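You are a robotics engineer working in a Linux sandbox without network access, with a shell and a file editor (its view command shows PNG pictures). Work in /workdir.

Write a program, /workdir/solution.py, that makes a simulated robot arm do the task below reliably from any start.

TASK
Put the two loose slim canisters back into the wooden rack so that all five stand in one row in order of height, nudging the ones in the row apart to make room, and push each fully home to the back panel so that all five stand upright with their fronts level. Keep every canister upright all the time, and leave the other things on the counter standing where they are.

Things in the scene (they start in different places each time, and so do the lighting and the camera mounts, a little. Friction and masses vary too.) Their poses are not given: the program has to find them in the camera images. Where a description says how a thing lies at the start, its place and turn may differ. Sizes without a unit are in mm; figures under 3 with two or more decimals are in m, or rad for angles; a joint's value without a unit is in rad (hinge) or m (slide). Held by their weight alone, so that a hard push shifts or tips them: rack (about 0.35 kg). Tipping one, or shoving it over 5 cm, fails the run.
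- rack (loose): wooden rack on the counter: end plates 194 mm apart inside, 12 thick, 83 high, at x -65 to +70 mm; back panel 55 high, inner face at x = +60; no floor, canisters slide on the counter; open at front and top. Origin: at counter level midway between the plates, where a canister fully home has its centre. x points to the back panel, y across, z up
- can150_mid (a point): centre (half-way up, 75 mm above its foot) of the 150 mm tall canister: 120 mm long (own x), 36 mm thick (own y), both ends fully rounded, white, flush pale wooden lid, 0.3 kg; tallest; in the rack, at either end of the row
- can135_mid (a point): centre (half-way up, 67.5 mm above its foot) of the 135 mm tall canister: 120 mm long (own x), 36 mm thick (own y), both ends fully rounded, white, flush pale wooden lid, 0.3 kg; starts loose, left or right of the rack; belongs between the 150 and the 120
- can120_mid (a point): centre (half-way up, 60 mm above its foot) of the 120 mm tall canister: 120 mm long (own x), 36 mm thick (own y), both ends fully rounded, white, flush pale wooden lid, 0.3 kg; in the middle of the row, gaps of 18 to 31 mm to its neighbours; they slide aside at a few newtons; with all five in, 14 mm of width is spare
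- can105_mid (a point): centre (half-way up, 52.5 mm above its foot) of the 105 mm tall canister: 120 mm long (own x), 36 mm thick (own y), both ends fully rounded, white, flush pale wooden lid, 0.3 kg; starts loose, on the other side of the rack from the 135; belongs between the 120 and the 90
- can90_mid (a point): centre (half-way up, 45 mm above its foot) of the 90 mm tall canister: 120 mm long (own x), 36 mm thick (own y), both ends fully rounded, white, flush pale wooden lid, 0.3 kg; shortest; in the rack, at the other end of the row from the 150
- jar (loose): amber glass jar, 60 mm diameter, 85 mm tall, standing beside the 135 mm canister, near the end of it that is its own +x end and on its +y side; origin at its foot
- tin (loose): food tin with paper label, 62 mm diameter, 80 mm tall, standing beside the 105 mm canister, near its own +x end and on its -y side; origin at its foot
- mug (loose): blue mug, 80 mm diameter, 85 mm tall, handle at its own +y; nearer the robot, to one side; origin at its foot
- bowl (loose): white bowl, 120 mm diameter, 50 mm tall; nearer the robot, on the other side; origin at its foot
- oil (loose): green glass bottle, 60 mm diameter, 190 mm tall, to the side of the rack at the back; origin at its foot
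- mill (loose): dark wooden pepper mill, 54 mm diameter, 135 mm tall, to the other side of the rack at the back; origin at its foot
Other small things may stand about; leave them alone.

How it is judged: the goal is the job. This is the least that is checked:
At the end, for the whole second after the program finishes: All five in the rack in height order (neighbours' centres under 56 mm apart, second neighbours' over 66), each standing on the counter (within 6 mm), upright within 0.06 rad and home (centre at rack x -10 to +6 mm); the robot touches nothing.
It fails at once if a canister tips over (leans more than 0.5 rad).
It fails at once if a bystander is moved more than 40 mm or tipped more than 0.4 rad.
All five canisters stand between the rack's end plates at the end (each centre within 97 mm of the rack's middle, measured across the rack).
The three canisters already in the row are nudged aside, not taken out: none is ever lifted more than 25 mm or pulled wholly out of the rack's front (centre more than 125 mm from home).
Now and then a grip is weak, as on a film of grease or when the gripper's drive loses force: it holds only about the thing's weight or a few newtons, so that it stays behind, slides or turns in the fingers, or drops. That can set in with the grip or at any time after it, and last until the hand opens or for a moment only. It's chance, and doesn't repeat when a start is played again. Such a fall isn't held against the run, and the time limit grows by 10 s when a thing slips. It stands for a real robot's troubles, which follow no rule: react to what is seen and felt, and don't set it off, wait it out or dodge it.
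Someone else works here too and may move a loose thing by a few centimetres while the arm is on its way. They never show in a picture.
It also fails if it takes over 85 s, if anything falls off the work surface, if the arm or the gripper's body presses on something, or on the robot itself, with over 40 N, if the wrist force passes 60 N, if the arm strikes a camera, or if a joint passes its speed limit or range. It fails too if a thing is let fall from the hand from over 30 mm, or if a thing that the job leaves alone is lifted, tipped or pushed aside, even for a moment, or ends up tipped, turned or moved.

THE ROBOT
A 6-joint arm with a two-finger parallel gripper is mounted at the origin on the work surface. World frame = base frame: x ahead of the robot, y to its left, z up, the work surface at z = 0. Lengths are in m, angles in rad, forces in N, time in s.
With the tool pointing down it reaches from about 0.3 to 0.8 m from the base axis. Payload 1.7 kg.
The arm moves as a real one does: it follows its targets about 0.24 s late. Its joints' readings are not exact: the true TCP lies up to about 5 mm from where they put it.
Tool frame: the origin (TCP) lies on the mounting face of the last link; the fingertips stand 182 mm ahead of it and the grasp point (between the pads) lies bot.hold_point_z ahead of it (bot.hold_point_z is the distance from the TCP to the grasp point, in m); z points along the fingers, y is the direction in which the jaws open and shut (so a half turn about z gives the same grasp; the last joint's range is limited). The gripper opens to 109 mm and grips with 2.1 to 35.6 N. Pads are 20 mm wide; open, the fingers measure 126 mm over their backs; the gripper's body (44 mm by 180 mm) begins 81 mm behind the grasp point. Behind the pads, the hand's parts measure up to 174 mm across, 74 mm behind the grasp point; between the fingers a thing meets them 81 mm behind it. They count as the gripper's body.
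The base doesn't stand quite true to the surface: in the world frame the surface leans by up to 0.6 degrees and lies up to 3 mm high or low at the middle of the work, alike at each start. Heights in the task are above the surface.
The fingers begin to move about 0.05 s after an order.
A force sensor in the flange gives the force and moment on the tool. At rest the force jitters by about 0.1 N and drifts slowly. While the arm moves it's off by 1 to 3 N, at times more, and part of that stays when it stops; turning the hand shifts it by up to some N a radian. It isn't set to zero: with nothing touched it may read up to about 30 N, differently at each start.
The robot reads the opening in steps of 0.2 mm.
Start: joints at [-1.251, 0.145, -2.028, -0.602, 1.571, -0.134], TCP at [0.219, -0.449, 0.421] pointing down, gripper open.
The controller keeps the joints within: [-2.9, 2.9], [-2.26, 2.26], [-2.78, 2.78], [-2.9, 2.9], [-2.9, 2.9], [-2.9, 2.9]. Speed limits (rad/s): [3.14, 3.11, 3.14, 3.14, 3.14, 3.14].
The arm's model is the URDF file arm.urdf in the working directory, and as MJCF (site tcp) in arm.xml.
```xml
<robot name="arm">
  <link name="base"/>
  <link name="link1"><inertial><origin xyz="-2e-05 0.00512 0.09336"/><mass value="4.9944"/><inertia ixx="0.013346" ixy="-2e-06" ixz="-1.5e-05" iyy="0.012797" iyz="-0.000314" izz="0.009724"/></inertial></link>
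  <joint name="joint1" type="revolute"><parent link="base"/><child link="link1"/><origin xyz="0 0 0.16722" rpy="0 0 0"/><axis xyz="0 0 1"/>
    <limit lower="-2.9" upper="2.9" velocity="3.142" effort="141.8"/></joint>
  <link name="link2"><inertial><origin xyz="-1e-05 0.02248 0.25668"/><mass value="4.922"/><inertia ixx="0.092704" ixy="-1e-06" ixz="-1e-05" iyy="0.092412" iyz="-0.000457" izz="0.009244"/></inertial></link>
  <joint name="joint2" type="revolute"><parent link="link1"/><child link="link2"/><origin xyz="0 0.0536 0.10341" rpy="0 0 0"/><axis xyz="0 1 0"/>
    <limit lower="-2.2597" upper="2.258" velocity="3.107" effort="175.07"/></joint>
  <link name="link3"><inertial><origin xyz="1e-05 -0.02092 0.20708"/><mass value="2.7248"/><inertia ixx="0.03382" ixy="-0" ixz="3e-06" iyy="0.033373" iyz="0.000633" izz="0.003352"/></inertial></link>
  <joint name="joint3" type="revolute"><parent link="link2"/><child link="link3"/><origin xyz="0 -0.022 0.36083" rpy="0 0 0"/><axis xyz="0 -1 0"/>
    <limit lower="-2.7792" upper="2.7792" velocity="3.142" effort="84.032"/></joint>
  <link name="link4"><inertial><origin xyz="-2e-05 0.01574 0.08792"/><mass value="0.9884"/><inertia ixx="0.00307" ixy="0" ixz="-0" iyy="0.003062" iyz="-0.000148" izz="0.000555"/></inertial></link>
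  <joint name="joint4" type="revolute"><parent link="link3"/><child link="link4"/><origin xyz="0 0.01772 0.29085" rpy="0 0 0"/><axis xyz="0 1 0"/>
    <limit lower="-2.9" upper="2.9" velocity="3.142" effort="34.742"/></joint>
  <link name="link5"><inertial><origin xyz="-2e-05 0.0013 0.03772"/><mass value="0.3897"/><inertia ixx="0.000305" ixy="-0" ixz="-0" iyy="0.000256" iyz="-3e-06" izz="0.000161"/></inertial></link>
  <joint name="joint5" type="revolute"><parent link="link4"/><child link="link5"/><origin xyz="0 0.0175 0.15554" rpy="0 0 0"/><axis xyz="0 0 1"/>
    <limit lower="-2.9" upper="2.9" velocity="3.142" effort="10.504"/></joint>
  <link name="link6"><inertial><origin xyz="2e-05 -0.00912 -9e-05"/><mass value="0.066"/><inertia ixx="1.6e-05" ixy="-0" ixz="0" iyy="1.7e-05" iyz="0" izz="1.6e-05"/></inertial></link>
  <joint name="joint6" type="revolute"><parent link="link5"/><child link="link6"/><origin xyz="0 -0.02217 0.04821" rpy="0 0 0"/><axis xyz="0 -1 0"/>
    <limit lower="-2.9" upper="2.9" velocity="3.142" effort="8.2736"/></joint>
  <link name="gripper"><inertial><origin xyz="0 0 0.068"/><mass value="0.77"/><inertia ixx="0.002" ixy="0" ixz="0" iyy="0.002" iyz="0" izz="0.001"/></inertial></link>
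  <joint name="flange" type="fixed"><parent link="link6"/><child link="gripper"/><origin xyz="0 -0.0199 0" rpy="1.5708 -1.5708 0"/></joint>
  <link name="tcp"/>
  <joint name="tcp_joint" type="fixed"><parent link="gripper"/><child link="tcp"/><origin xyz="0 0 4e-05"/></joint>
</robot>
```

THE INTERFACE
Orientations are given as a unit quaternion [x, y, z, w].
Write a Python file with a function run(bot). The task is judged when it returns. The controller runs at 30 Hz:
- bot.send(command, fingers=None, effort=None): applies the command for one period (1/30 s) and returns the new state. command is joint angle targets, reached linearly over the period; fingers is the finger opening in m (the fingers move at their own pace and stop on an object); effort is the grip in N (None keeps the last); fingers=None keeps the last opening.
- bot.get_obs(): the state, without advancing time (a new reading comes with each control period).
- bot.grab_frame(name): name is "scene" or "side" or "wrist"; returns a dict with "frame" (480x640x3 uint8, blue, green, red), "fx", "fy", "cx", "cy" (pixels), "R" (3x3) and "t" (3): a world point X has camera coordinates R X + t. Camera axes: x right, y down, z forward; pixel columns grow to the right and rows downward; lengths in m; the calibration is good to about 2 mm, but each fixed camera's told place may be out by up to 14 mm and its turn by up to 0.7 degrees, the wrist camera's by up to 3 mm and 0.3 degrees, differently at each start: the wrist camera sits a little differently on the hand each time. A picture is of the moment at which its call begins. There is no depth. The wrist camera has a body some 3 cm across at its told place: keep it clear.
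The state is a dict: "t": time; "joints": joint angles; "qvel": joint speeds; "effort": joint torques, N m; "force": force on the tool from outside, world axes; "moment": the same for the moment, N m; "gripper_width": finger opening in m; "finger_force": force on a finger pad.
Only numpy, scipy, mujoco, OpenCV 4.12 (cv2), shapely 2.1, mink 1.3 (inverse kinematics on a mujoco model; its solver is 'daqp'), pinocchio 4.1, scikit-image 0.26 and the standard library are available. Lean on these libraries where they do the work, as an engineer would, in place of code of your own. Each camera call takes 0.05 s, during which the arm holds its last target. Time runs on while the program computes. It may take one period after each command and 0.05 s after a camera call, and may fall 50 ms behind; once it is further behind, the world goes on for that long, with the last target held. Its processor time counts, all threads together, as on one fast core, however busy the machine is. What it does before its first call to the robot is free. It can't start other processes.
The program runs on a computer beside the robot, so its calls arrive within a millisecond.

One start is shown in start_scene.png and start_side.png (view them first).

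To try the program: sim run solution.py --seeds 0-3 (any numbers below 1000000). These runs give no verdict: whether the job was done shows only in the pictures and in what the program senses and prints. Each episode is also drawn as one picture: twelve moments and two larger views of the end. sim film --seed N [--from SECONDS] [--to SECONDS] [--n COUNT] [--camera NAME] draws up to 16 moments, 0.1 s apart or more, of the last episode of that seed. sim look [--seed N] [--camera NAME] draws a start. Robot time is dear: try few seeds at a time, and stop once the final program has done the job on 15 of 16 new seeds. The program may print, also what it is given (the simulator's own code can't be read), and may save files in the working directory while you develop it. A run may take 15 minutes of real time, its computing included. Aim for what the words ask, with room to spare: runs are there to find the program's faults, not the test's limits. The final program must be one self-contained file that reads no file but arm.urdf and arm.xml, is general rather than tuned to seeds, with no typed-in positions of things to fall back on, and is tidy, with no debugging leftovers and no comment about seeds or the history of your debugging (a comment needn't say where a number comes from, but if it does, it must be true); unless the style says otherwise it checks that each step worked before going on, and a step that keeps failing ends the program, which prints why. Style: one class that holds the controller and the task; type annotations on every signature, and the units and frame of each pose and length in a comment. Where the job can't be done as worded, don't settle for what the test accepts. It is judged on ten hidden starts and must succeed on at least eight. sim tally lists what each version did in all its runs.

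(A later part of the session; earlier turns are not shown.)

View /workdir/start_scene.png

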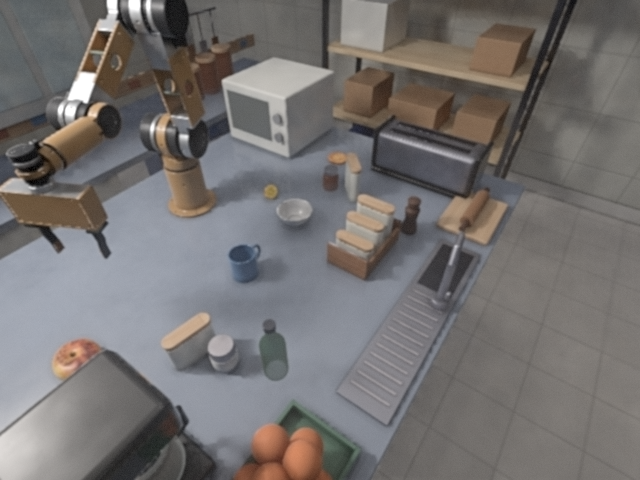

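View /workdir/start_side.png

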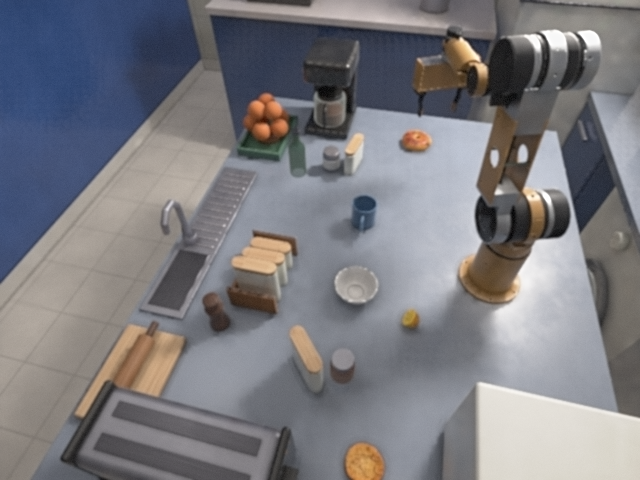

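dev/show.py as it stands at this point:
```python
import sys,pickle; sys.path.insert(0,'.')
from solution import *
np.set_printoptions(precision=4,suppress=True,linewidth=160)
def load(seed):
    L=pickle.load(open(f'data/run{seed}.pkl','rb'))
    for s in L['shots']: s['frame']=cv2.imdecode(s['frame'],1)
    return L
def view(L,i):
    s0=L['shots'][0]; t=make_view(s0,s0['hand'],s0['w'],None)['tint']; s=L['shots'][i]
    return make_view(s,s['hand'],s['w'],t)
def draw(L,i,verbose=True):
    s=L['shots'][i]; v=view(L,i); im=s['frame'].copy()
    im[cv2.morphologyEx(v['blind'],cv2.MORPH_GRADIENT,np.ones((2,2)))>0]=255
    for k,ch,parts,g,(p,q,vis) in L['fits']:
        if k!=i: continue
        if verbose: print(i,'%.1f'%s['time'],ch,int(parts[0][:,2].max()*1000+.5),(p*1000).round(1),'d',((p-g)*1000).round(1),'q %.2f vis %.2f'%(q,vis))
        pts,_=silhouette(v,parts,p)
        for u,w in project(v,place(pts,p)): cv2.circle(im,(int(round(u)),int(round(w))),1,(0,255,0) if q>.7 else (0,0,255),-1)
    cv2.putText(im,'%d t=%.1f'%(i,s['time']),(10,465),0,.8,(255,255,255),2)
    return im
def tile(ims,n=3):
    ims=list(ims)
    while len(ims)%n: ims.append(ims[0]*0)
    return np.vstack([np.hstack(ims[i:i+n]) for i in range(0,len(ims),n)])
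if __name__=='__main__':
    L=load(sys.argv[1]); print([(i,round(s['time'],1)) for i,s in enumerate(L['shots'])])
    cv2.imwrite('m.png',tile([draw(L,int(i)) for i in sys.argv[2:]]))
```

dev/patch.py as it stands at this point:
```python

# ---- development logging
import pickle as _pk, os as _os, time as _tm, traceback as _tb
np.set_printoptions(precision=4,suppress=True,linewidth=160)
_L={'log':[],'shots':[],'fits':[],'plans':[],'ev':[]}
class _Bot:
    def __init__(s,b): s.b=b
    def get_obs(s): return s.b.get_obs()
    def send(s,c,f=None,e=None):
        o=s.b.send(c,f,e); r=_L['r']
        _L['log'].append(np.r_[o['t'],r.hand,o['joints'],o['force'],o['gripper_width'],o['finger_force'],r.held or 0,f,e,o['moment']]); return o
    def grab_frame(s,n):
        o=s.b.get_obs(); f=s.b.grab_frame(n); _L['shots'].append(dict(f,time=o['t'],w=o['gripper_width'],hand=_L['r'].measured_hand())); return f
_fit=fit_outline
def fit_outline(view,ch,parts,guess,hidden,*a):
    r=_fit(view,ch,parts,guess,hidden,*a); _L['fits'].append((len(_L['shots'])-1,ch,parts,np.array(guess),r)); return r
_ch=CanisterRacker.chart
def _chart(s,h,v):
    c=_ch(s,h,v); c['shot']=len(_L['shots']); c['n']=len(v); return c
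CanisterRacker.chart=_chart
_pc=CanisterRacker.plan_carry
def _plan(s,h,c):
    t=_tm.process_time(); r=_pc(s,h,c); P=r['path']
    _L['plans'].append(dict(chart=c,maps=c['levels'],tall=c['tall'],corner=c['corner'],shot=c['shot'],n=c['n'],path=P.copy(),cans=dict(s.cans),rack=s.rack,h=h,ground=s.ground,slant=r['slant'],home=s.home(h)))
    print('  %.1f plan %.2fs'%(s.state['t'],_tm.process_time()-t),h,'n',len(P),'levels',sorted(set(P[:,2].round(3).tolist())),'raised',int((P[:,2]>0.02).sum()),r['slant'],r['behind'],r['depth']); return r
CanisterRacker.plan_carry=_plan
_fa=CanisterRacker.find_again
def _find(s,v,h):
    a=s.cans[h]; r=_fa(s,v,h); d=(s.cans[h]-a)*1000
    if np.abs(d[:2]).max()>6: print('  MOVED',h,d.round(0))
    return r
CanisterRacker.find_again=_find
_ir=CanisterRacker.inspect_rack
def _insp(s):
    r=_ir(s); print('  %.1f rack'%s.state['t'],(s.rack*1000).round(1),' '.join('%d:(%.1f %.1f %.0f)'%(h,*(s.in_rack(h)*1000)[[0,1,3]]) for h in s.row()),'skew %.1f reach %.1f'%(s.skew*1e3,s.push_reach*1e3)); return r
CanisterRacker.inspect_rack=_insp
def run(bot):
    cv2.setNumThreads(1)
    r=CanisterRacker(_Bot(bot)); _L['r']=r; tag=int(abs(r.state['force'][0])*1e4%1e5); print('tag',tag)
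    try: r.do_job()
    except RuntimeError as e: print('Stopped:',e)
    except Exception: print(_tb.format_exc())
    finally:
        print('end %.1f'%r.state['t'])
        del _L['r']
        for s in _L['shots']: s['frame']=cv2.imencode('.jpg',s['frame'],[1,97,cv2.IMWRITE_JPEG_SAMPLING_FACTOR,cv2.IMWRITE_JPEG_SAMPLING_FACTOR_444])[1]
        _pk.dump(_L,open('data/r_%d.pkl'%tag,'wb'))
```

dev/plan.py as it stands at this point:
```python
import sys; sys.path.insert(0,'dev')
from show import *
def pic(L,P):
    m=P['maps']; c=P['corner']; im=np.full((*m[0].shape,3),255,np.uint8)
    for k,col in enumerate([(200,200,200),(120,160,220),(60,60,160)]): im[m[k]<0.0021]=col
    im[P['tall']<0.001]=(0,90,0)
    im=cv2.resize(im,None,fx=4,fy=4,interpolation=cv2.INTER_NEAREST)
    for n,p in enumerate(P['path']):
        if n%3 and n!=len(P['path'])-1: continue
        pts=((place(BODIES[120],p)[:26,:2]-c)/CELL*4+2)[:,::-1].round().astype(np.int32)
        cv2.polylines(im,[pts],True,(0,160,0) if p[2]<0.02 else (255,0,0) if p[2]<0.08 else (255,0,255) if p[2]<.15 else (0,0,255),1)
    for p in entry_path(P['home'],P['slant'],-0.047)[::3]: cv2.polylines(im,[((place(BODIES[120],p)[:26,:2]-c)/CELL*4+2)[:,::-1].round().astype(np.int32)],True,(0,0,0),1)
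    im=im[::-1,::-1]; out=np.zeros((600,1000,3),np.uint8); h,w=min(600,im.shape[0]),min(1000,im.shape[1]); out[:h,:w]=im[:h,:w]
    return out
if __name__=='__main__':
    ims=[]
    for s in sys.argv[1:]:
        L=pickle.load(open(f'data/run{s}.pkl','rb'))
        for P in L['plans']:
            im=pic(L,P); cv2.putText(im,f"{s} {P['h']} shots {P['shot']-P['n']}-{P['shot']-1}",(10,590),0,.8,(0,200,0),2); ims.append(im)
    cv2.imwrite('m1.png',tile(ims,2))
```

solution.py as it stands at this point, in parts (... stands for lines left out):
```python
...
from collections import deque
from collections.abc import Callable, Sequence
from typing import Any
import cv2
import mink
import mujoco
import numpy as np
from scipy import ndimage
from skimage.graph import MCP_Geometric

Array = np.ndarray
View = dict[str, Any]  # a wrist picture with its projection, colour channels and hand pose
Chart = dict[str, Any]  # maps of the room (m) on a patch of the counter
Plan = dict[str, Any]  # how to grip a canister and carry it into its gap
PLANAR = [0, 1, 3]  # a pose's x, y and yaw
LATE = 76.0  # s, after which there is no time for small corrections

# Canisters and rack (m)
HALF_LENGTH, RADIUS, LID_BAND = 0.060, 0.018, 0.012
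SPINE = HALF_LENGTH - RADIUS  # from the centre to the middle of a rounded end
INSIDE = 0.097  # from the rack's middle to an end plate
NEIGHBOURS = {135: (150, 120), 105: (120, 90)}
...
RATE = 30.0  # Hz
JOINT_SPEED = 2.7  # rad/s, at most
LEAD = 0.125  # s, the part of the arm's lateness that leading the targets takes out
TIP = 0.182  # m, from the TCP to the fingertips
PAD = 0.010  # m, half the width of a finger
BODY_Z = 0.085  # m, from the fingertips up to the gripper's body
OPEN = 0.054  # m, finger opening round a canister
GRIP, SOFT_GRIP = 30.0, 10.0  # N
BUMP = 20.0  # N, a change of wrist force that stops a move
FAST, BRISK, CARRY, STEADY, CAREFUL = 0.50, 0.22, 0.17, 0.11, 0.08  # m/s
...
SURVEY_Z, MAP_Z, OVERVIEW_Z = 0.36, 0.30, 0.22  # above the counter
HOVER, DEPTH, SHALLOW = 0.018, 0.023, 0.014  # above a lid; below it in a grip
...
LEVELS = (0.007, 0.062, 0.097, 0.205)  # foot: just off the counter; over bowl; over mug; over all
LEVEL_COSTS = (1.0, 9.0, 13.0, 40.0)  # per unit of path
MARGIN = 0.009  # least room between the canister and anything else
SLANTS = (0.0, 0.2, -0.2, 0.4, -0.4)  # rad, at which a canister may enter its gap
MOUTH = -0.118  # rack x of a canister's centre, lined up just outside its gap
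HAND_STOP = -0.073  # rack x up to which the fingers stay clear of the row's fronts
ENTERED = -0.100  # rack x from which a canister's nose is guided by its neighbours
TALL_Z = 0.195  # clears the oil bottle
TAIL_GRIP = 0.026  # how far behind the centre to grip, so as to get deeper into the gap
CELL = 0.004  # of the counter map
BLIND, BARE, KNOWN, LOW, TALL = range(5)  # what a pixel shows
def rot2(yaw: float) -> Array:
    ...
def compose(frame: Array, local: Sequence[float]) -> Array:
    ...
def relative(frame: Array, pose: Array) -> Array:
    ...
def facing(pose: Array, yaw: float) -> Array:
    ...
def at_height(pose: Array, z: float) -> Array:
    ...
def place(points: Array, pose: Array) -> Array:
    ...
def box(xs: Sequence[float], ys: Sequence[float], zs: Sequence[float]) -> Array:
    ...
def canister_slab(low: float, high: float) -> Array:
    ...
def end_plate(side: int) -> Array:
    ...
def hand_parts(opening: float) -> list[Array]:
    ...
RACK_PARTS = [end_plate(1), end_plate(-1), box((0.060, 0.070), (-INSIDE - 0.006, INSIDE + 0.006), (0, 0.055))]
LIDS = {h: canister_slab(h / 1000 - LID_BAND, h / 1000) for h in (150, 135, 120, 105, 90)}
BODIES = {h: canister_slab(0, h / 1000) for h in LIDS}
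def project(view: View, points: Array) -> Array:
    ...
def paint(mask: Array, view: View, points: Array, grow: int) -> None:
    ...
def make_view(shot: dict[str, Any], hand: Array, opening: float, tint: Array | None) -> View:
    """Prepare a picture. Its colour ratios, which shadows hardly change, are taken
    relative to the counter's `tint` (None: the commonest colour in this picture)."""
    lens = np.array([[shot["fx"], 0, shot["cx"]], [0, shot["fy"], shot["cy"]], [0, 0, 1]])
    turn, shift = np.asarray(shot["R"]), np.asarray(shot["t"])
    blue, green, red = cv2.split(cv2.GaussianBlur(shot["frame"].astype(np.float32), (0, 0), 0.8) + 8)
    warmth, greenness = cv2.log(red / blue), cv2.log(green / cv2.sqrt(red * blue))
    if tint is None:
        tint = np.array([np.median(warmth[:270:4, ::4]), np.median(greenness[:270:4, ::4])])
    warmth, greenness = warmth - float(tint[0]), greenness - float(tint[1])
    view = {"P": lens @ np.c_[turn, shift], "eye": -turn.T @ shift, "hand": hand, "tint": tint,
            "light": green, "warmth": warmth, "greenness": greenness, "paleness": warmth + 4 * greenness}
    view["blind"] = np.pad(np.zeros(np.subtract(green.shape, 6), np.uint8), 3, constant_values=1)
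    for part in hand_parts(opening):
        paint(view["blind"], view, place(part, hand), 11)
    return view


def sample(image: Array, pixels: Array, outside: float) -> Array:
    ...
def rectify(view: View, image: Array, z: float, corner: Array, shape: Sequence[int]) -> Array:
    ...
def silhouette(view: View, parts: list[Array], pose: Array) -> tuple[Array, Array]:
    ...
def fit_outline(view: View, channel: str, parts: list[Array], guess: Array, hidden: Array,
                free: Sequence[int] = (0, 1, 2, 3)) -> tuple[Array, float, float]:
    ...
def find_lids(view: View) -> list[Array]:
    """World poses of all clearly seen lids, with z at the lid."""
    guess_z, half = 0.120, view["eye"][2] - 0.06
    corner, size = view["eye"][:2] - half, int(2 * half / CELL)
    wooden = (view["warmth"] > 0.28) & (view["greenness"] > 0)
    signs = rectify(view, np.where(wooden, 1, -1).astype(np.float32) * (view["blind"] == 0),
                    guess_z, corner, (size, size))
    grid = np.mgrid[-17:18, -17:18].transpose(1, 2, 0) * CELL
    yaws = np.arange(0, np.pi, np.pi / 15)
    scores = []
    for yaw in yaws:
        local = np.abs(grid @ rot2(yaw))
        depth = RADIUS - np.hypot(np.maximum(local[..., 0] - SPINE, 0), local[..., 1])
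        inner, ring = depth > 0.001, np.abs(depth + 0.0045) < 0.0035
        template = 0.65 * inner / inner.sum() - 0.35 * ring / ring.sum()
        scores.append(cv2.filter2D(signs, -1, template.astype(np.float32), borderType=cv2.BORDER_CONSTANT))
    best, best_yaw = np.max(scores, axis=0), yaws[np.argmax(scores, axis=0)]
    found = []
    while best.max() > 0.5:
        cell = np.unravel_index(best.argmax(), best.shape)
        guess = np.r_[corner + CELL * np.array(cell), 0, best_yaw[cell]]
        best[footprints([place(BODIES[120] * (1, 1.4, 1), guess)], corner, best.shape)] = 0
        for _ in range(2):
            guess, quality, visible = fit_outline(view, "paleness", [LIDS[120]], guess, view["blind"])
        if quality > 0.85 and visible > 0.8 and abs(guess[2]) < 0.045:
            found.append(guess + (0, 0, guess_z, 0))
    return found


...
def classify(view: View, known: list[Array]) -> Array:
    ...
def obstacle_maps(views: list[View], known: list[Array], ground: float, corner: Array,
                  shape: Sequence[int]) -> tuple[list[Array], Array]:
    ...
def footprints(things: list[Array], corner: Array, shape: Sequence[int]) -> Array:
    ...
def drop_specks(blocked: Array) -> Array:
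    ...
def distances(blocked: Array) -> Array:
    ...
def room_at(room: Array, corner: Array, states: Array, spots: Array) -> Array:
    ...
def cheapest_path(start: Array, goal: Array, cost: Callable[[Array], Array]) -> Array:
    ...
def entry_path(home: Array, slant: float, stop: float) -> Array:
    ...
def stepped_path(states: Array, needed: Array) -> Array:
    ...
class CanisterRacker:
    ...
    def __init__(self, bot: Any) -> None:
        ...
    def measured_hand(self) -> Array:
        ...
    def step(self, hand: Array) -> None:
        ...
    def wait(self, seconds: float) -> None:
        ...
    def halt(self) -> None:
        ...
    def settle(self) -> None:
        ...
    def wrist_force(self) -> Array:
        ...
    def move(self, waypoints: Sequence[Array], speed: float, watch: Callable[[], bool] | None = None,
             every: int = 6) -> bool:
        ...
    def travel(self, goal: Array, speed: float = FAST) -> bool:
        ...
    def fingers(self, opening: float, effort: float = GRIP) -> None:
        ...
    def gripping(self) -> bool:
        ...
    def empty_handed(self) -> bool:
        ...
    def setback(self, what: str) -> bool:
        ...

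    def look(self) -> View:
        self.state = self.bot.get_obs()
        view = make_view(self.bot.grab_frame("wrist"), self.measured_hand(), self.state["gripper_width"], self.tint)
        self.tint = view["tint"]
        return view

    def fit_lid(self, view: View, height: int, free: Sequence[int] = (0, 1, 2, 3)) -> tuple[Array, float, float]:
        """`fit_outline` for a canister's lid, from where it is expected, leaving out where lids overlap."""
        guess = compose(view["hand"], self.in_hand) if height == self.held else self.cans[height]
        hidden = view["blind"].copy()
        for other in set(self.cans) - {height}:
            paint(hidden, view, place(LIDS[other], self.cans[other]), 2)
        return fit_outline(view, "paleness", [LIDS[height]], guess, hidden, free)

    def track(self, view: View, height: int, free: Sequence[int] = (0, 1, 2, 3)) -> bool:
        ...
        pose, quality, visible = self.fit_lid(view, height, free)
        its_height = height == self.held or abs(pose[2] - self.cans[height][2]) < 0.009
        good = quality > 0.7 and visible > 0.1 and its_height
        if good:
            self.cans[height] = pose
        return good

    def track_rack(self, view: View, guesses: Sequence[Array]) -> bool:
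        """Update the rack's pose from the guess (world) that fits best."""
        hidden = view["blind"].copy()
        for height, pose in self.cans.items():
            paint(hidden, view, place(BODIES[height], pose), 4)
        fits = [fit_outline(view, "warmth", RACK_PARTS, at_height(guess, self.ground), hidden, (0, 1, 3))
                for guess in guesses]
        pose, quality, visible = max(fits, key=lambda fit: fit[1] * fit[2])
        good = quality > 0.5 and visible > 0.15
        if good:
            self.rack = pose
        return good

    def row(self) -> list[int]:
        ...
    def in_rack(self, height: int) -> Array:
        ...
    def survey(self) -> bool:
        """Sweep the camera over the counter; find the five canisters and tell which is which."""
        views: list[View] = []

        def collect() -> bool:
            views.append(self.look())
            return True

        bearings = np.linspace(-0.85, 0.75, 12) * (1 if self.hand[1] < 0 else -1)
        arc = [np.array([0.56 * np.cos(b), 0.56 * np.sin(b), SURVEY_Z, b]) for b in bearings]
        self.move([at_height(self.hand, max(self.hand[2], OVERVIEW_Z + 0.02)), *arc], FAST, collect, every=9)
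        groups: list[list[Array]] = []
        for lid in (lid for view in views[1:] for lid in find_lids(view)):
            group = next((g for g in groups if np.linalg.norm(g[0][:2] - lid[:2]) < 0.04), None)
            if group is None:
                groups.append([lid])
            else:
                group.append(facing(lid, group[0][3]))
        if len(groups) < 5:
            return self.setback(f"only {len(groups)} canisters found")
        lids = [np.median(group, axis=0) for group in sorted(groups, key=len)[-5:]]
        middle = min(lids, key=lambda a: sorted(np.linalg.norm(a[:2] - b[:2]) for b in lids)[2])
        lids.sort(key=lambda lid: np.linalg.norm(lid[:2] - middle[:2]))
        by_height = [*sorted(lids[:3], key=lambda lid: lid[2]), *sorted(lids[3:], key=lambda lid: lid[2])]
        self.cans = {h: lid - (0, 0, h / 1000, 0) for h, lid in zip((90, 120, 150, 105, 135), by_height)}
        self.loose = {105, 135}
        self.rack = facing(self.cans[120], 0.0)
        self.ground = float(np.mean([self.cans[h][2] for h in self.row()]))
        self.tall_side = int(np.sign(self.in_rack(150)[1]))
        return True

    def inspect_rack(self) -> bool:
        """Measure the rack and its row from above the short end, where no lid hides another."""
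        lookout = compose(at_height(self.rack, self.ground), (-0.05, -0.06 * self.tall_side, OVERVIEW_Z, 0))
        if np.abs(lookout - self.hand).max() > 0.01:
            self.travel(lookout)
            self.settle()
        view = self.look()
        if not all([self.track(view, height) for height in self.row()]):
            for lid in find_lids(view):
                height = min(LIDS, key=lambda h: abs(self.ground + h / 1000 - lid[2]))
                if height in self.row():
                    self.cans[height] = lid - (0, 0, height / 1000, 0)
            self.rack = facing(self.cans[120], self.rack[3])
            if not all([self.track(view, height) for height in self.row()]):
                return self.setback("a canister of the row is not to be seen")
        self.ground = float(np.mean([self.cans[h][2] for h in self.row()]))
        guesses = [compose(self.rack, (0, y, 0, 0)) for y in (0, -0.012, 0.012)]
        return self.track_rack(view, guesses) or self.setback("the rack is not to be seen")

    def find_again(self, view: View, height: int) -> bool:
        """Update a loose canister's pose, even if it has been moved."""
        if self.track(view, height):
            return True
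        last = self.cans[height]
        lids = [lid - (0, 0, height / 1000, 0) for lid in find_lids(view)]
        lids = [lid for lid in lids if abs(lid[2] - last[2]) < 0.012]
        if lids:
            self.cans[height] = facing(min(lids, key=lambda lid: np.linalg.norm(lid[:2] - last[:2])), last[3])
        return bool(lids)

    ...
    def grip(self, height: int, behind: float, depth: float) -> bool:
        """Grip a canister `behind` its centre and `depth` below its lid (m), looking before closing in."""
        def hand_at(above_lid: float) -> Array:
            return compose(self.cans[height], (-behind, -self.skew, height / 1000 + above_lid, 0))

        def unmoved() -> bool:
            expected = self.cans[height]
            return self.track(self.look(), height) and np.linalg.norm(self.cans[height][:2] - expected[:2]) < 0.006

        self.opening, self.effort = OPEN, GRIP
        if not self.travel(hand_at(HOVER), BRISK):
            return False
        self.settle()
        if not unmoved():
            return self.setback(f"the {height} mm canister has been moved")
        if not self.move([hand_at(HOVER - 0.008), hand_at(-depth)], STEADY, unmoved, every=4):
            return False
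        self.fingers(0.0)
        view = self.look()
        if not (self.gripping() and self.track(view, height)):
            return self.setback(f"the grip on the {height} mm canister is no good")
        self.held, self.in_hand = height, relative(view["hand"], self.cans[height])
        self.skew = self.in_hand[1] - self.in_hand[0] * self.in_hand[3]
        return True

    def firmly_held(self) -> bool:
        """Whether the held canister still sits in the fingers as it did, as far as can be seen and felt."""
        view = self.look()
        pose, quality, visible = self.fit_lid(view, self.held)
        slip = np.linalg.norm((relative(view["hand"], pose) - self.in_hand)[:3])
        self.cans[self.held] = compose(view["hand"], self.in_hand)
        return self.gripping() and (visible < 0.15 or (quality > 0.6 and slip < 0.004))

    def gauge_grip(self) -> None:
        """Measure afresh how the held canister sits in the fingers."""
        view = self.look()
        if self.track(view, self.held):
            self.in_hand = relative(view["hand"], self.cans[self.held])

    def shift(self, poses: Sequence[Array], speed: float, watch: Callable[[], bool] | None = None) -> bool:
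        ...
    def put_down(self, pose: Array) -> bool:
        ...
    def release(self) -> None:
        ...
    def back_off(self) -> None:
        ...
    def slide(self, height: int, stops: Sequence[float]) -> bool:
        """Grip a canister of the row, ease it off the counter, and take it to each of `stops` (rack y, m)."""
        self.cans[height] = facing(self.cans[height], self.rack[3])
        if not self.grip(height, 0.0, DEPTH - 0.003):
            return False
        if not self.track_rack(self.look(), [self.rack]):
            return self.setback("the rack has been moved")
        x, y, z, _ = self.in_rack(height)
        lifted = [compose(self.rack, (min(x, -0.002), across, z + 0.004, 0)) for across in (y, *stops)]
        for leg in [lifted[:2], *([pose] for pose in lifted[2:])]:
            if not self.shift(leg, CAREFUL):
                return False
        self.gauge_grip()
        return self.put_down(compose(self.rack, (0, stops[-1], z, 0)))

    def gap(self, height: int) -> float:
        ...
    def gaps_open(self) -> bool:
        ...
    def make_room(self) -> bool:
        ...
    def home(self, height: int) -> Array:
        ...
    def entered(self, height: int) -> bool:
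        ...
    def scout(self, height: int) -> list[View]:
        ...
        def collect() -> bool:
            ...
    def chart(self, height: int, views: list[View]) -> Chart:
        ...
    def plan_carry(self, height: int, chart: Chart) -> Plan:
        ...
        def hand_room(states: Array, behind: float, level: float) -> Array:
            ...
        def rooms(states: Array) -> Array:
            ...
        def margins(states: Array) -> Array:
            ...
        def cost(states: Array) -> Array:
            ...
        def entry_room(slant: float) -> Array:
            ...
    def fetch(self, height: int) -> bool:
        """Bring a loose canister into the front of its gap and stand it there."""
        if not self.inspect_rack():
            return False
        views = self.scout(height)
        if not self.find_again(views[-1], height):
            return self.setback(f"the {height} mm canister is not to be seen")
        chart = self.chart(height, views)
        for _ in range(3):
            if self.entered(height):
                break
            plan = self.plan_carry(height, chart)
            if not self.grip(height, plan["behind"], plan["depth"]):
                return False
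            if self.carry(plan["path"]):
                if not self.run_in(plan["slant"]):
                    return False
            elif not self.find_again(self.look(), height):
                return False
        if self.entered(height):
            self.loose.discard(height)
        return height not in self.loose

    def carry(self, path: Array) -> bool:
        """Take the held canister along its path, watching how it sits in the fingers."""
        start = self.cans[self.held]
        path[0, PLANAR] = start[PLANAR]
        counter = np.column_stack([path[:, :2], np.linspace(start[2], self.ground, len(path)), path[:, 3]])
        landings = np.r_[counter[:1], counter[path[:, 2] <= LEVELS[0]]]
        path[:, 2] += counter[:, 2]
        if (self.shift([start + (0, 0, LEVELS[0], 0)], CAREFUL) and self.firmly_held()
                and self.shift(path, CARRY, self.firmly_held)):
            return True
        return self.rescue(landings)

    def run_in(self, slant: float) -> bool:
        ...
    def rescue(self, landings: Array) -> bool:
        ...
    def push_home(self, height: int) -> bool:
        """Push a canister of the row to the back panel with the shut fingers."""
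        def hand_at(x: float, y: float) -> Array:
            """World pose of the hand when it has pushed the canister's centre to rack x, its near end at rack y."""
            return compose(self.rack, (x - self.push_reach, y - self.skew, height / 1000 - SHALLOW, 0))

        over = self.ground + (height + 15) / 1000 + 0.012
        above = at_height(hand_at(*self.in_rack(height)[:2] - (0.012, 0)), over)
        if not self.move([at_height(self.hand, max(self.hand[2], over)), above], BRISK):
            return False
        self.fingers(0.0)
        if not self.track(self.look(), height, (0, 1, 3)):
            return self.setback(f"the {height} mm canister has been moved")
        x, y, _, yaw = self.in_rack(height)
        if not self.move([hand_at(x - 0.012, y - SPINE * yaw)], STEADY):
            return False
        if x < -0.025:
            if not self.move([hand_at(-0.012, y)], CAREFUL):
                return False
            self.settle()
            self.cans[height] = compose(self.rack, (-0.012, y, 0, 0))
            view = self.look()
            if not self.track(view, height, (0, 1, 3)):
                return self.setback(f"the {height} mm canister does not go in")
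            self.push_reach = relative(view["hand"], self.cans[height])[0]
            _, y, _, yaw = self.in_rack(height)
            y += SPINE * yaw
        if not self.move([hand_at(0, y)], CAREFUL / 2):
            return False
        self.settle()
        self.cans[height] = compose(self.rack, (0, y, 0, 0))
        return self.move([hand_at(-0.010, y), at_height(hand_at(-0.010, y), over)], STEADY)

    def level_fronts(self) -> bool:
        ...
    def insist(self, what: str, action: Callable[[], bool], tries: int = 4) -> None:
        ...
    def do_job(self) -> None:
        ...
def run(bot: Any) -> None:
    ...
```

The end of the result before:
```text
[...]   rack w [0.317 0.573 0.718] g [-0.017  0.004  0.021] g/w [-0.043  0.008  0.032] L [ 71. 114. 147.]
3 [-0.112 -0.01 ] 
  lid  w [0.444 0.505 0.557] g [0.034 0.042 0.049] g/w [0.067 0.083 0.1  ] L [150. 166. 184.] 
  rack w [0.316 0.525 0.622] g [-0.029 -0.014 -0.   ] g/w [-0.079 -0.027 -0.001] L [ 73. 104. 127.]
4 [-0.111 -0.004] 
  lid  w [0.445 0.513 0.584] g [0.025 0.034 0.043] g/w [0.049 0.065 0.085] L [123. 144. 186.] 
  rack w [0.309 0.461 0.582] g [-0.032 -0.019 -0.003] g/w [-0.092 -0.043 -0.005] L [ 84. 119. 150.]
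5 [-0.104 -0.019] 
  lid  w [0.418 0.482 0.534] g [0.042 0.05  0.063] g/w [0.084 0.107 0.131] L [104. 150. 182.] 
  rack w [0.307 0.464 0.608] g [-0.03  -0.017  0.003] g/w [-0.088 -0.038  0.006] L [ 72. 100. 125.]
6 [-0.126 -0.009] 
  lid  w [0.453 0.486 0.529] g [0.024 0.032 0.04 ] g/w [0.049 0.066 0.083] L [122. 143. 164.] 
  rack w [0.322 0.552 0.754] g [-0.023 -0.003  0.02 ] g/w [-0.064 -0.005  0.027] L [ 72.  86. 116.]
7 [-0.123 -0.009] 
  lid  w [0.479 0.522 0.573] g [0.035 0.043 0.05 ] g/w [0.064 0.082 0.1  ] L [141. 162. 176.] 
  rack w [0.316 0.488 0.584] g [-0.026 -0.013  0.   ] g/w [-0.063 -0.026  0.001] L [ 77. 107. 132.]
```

```bash
cd /workdir; python - <<'E'
exec(open('dev/ed.py').read())
rep('''    view = {"P": lens''','''    paleness = np.minimum(warmth, (greenness + 0.02 * warmth) / 0.075)  # lids are yellower than the rack
    view = {"P": lens''')
rep('"paleness": warmth + 4 * greenness}','"paleness": paleness}')
rep('''    wooden = (view["warmth"] > 0.28) & (view["greenness"] > 0)
''','''    wooden = (view["warmth"] > 0.28) & (view["paleness"] > 0.14)
''')
save()
E
cat > dev/refit.py <<'E'
import sys; sys.path.insert(0,'dev')
from show import *
for seed in sys.argv[1:]:
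    L=load(seed); rows=[]; V={}
    rk={f[0] for f in L['fits'] if f[1]=='warmth'}
    for k,ch,parts,gs,(p,q,vis) in L['fits']:
        if ch=='paleness' and k in rk and k>8 and vis>.5:
            if k not in V: V[k]=view(L,k)
            v=V[k]; hid=v['blind'].copy()
            for f in L['fits']:
                if f[0]==k and f[1]==ch and f[2][0][0,2]!=parts[0][0,2]: paint(hid,v,place(f[2][0],f[4][0]),2)
            p2,q2,_=fit_outline(v,ch,parts,gs,hid); rows.append((int(parts[0][:,2].max()*1000+.5),q,q2,p[2]*1e3,p2[2]*1e3))
    r=np.array(rows); print(seed,'q old min %.2f mean %.2f new min %.2f mean %.2f'%(r[:,1].min(),r[:,1].mean(),r[:,2].min(),r[:,2].mean()),'z old',[round(float(r[r[:,0]==h,3].mean()),1) for h in sorted(set(r[:,0]))],'new',[round(float(r[r[:,0]==h,4].mean()),1) for h in sorted(set(r[:,0]))])
    n=[len(find_lids(view(L,i))) for i in range(1,9)]; print('   survey',n)
L=load(6); v=view(L,19); f=[f for f in L['fits'] if f[0]==19][0]; print(f[3],fit_outline(v,'paleness',f[2],f[3],v['blind']))
cm=lambda a: cv2.applyColorMap(np.clip(a*2+60,0,255).astype(np.uint8),cv2.COLORMAP_TURBO)
cv2.imwrite('m.png',tile([cm(v['paleness']*v['light']) for v in (view(L,19),view(L,29),view(load(0),9),view(load(2),9),view(load(1),9),view(load(5),9))]))
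E
python dev/refit.py 0 1 2 3 4 5 6 7
```

View /workdir/m.png

```text
0 q old min 0.94 mean 0.98 new min 0.69 mean 0.84 z old [5.2, 3.6, 1.9, 2.5, 3.5] new [3.1, 3.5, -0.5, 1.2, 1.1]
   survey [1, 1, 0, 4, 2, 4, 2, 1]
1 q old min 0.82 mean 0.94 new min 0.73 mean 0.93 z old [4.9, 3.3, 3.4, 2.4, 4.0] new [9.4, 6.2, 5.3, 3.4, 5.1]
   survey [0, 1, 4, 4, 4, 2, 1, 1]
2 q old min 0.88 mean 0.97 new min 0.84 mean 0.94 z old [4.5, 1.7, 2.0, 1.9, 3.0] new [13.1, 6.1, 4.7, 3.9, 4.4]
   survey [0, 1, 1, 3, 4, 3, 1, 1]
3 q old min 0.94 mean 0.99 new min 0.87 mean 0.96 z old [7.0, 5.1, 4.8, 4.5, 5.0] new [12.0, 7.3, 6.2, 5.6, 5.9]
   survey [1, 1, 3, 4, 4, 3, 2, 1]
4 q old min 0.91 mean 0.97 new min 0.82 mean 0.93 z old [2.6, 2.2, -1.6, -1.2, -1.3] new [3.1, -1.0, -2.3, -2.9, -2.6]
   survey [1, 1, 2, 3, 3, 3, 3, 1]
5 q old min 0.88 mean 0.98 new min 0.86 mean 0.95 z old [3.6, 1.6, 0.9, 1.0, 1.7] new [8.4, 5.1, 3.3, 3.1, 2.9]
   survey [1, 1, 1, 2, 3, 4, 3, 2]
6 q old min 0.82 mean 0.91 new min 0.80 mean 0.90 z old [10.8, 3.7, 4.7, 5.2] new [9.6, 3.4, 3.6, 4.4]
   survey [0, 1, 1, 3, 3, 4, 2, 1]
7 q old min 0.94 mean 0.98 new min 0.90 mean 0.97 z old [5.2, 3.4, 3.9, 2.3, 3.2] new [8.2, 5.5, 5.0, 2.1, 4.1]
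   survey [0, 1, 3, 5, 4, 4, 1, 1]
[ 0.5978 -0.1202  0.01   -0.0626] (array([ 0.5978, -0.1206,  0.0103, -0.055 ]), 0.875, 0.36363636363636365)
```

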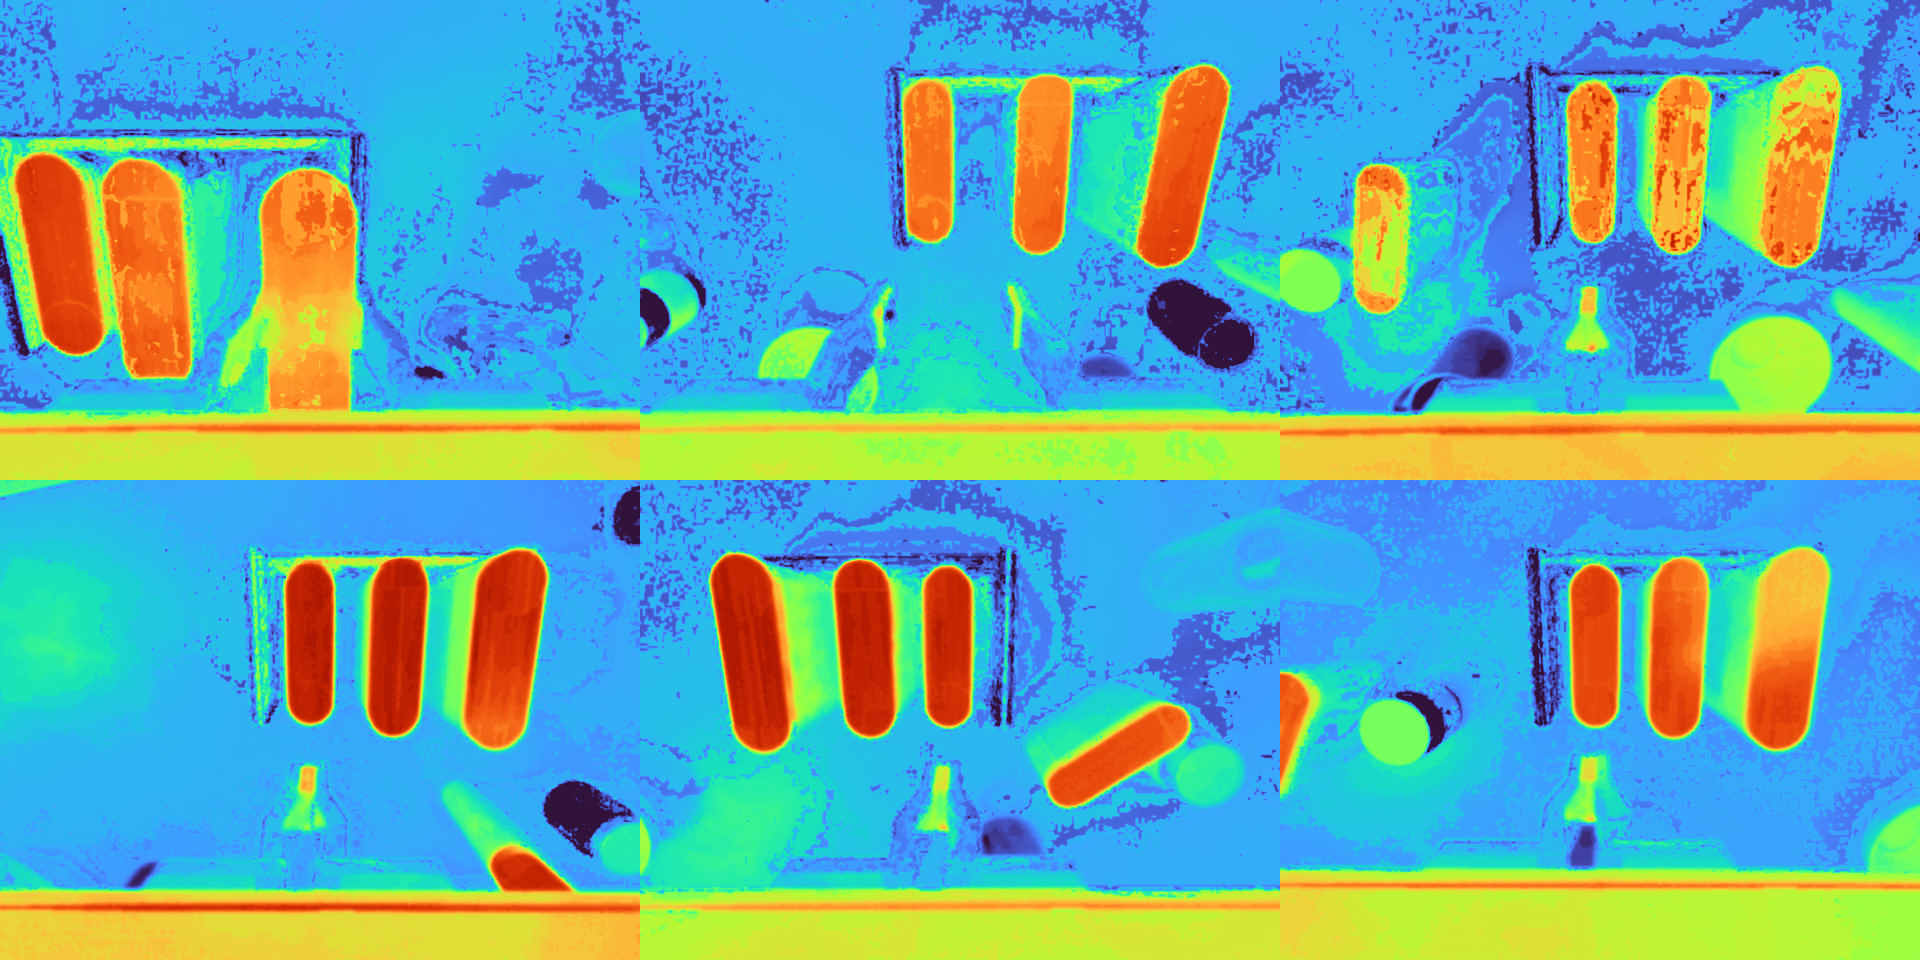

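```bash
cd /workdir; python - <<'E'
exec(open('dev/ed.py').read())
rep('''    paleness = np.minimum(warmth, (greenness + 0.02 * warmth) / 0.075)  # lids are yellower than the rack
''','''    paleness = warmth + 4 * greenness  # the lids are yellower than the rack
''')
rep('''(view["paleness"] > 0.14)''','''(view["greenness"] > -0.003)''')
between("    def fit_lid(","    def track_rack(",'''    def fit_lid(self, view: View, height: int, free: Sequence[int]) -> tuple[Array, float, float]:
        """`fit_outline` for a canister's lid, from where it is expected, leaving out where wood meets wood."""
        guess = compose(view["hand"], self.in_hand) if height == self.held else self.cans[height]
        wood, in_front = np.zeros_like(view["blind"]), np.zeros_like(view["blind"])
        for part in RACK_PARTS:
            paint(wood, view, place(part, self.rack), 0)
        for other, pose in {**self.cans, height: guess}.items():
            paint(in_front, view, place(BODIES[other], pose), 0)
        wood[in_front == 1] = 0
        for other in set(self.cans) - {height}:
            paint(wood, view, place(LIDS[other], self.cans[other]), 0)
        hidden = view["blind"] | cv2.dilate(wood, np.ones((5, 5)))
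        return fit_outline(view, "paleness", [LIDS[height]], guess, hidden, free)

    def track(self, view: View, height: int, free: Sequence[int] = (0, 1, 2, 3)) -> bool:
        """Update the `free` entries of a canister's pose if its lid shows close to where it is expected."""
        pose, quality, visible = self.fit_lid(view, height, free)
        its_height = height == self.held or abs(pose[2] - self.cans[height][2]) < 0.009
        good = quality > 0.65 and visible > 0.1 and its_height
        if good:
            self.cans[height] = pose
        return good

''')
rep('''hidden, (0, 1, 3))
                for guess''','''hidden, PLANAR)
                for guess''')
between("        view = self.look()\n        if not all([self.track(view, height) for height in self.row()]):","    def find_again",'''        view = self.look()
        if self.measure_row(view):
            return True
        found = {min(LIDS, key=lambda h: abs(self.ground + h / 1000 - lid[2])): lid for lid in find_lids(view)}
        found = {h: facing(at_height(lid, self.ground), self.cans[h][3]) for h, lid in found.items()
                 if h in self.row() and np.linalg.norm(lid[:2] - self.cans[h][:2]) < 0.07}
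        if found:  # the rack has been moved with its row
            height = max(found)
            before = self.cans[height]
            self.rack = compose(found[height], relative(before, facing(self.rack, before[3])))
            self.cans.update({h: compose(found[height], relative(before, self.cans[h])) for h in self.row()} | found)
        return self.measure_row(view) or self.setback("the rack and its row are not to be made out")

    def measure_row(self, view: View) -> bool:
        for height in self.row():
            self.cans[height] = facing(at_height(self.cans[height], self.ground), self.rack[3])
        guesses = [compose(self.rack, (0, y, 0, 0)) for y in (0, -0.012, 0.012)]
        return all([self.track(view, height, PLANAR) for height in self.row()]) and self.track_rack(view, guesses)

''')
rep("relative(before, facing(self.rack, before[3])))","relative(before, self.rack))")
rep('''        view = self.look()
        if not (self.gripping() and self.track(view, height)):
            return self.setback(f"the grip on the {height} mm canister is no good")
        self.held, self.in_hand = height, relative(view["hand"], self.cans[height])
        self.skew = self.in_hand[1] - self.in_hand[0] * self.in_hand[3]
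        return True
''','''        view, standing = self.look(), self.cans[height][2]
        self.cans[height] = np.r_[self.cans[height][:3], view["hand"][3]]  # the pads have squared it
        if not (self.gripping() and self.track(view, height, POSITION)):
            return self.setback(f"the grip on the {height} mm canister is no good")
        self.held, self.in_hand = height, relative(view["hand"], self.cans[height])
        self.skew = self.in_hand[1]
        if height not in self.loose:
            self.ground = standing
        return True
''')
rep("pose, quality, visible = self.fit_lid(view, self.held)","pose, quality, visible = self.fit_lid(view, self.held, POSITION)")
rep("        if self.track(view, self.held):","        if self.track(view, self.held, POSITION):")
rep("self.track(self.look(), height, (0, 1, 3))","self.track(self.look(), height, PLANAR)")
rep("self.track(view, height, (0, 1, 3))","self.track(view, height, PLANAR)")
rep("PLANAR = [0, 1, 3]  # a pose's x, y and yaw","PLANAR, POSITION = [0, 1, 3], [0, 1, 2]  # entries of a pose")
rep("        self.cans[height] = facing(self.cans[height], self.rack[3])\n        if not self.grip(","        if not self.grip(")
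rep("self.ground = float(np.mean([self.cans[h][2] for h in self.row()]))","self.ground = float(np.median([self.cans[h][2] for h in self.row()]))")
rep('''        if (self.shift([start + (0, 0, LEVELS[0], 0)], CAREFUL) and self.firmly_held()
                and self.shift(path, CARRY, self.firmly_held)):
            return True
        return self.rescue(landings)''','''        lifted = self.shift([start + (0, 0, LEVELS[0], 0)], CAREFUL)
        if lifted and not self.firmly_held():
            lifted = self.setback("the canister has stayed behind")
        return (lifted and self.shift(path, CARRY, self.firmly_held)) or self.rescue(landings)''')
save()
p=open('dev/patch.py').read()
p=p.replace("cv2.imencode('.jpg',s['frame'],[1,97,cv2.IMWRITE_JPEG_SAMPLING_FACTOR,cv2.IMWRITE_JPEG_SAMPLING_FACTOR_444])[1]","cv2.imencode('.png',s['frame'],[cv2.IMWRITE_PNG_COMPRESSION,1])[1]")
open('dev/patch.py','w').write(p)
p=open('dev/plan.py').read()
p=p.replace("        for P in L['plans']:","        for P in {P['h']:P for P in L['plans'][::-1]}.values():")
open('dev/plan.py','w').write(p)
E
python dev/plan.py 3 4 5 6 7; df -h /workdir | tail -1
```

View /workdir/m1.png

```text
/dev/vda        252G  2.5G   79G   4% /
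```

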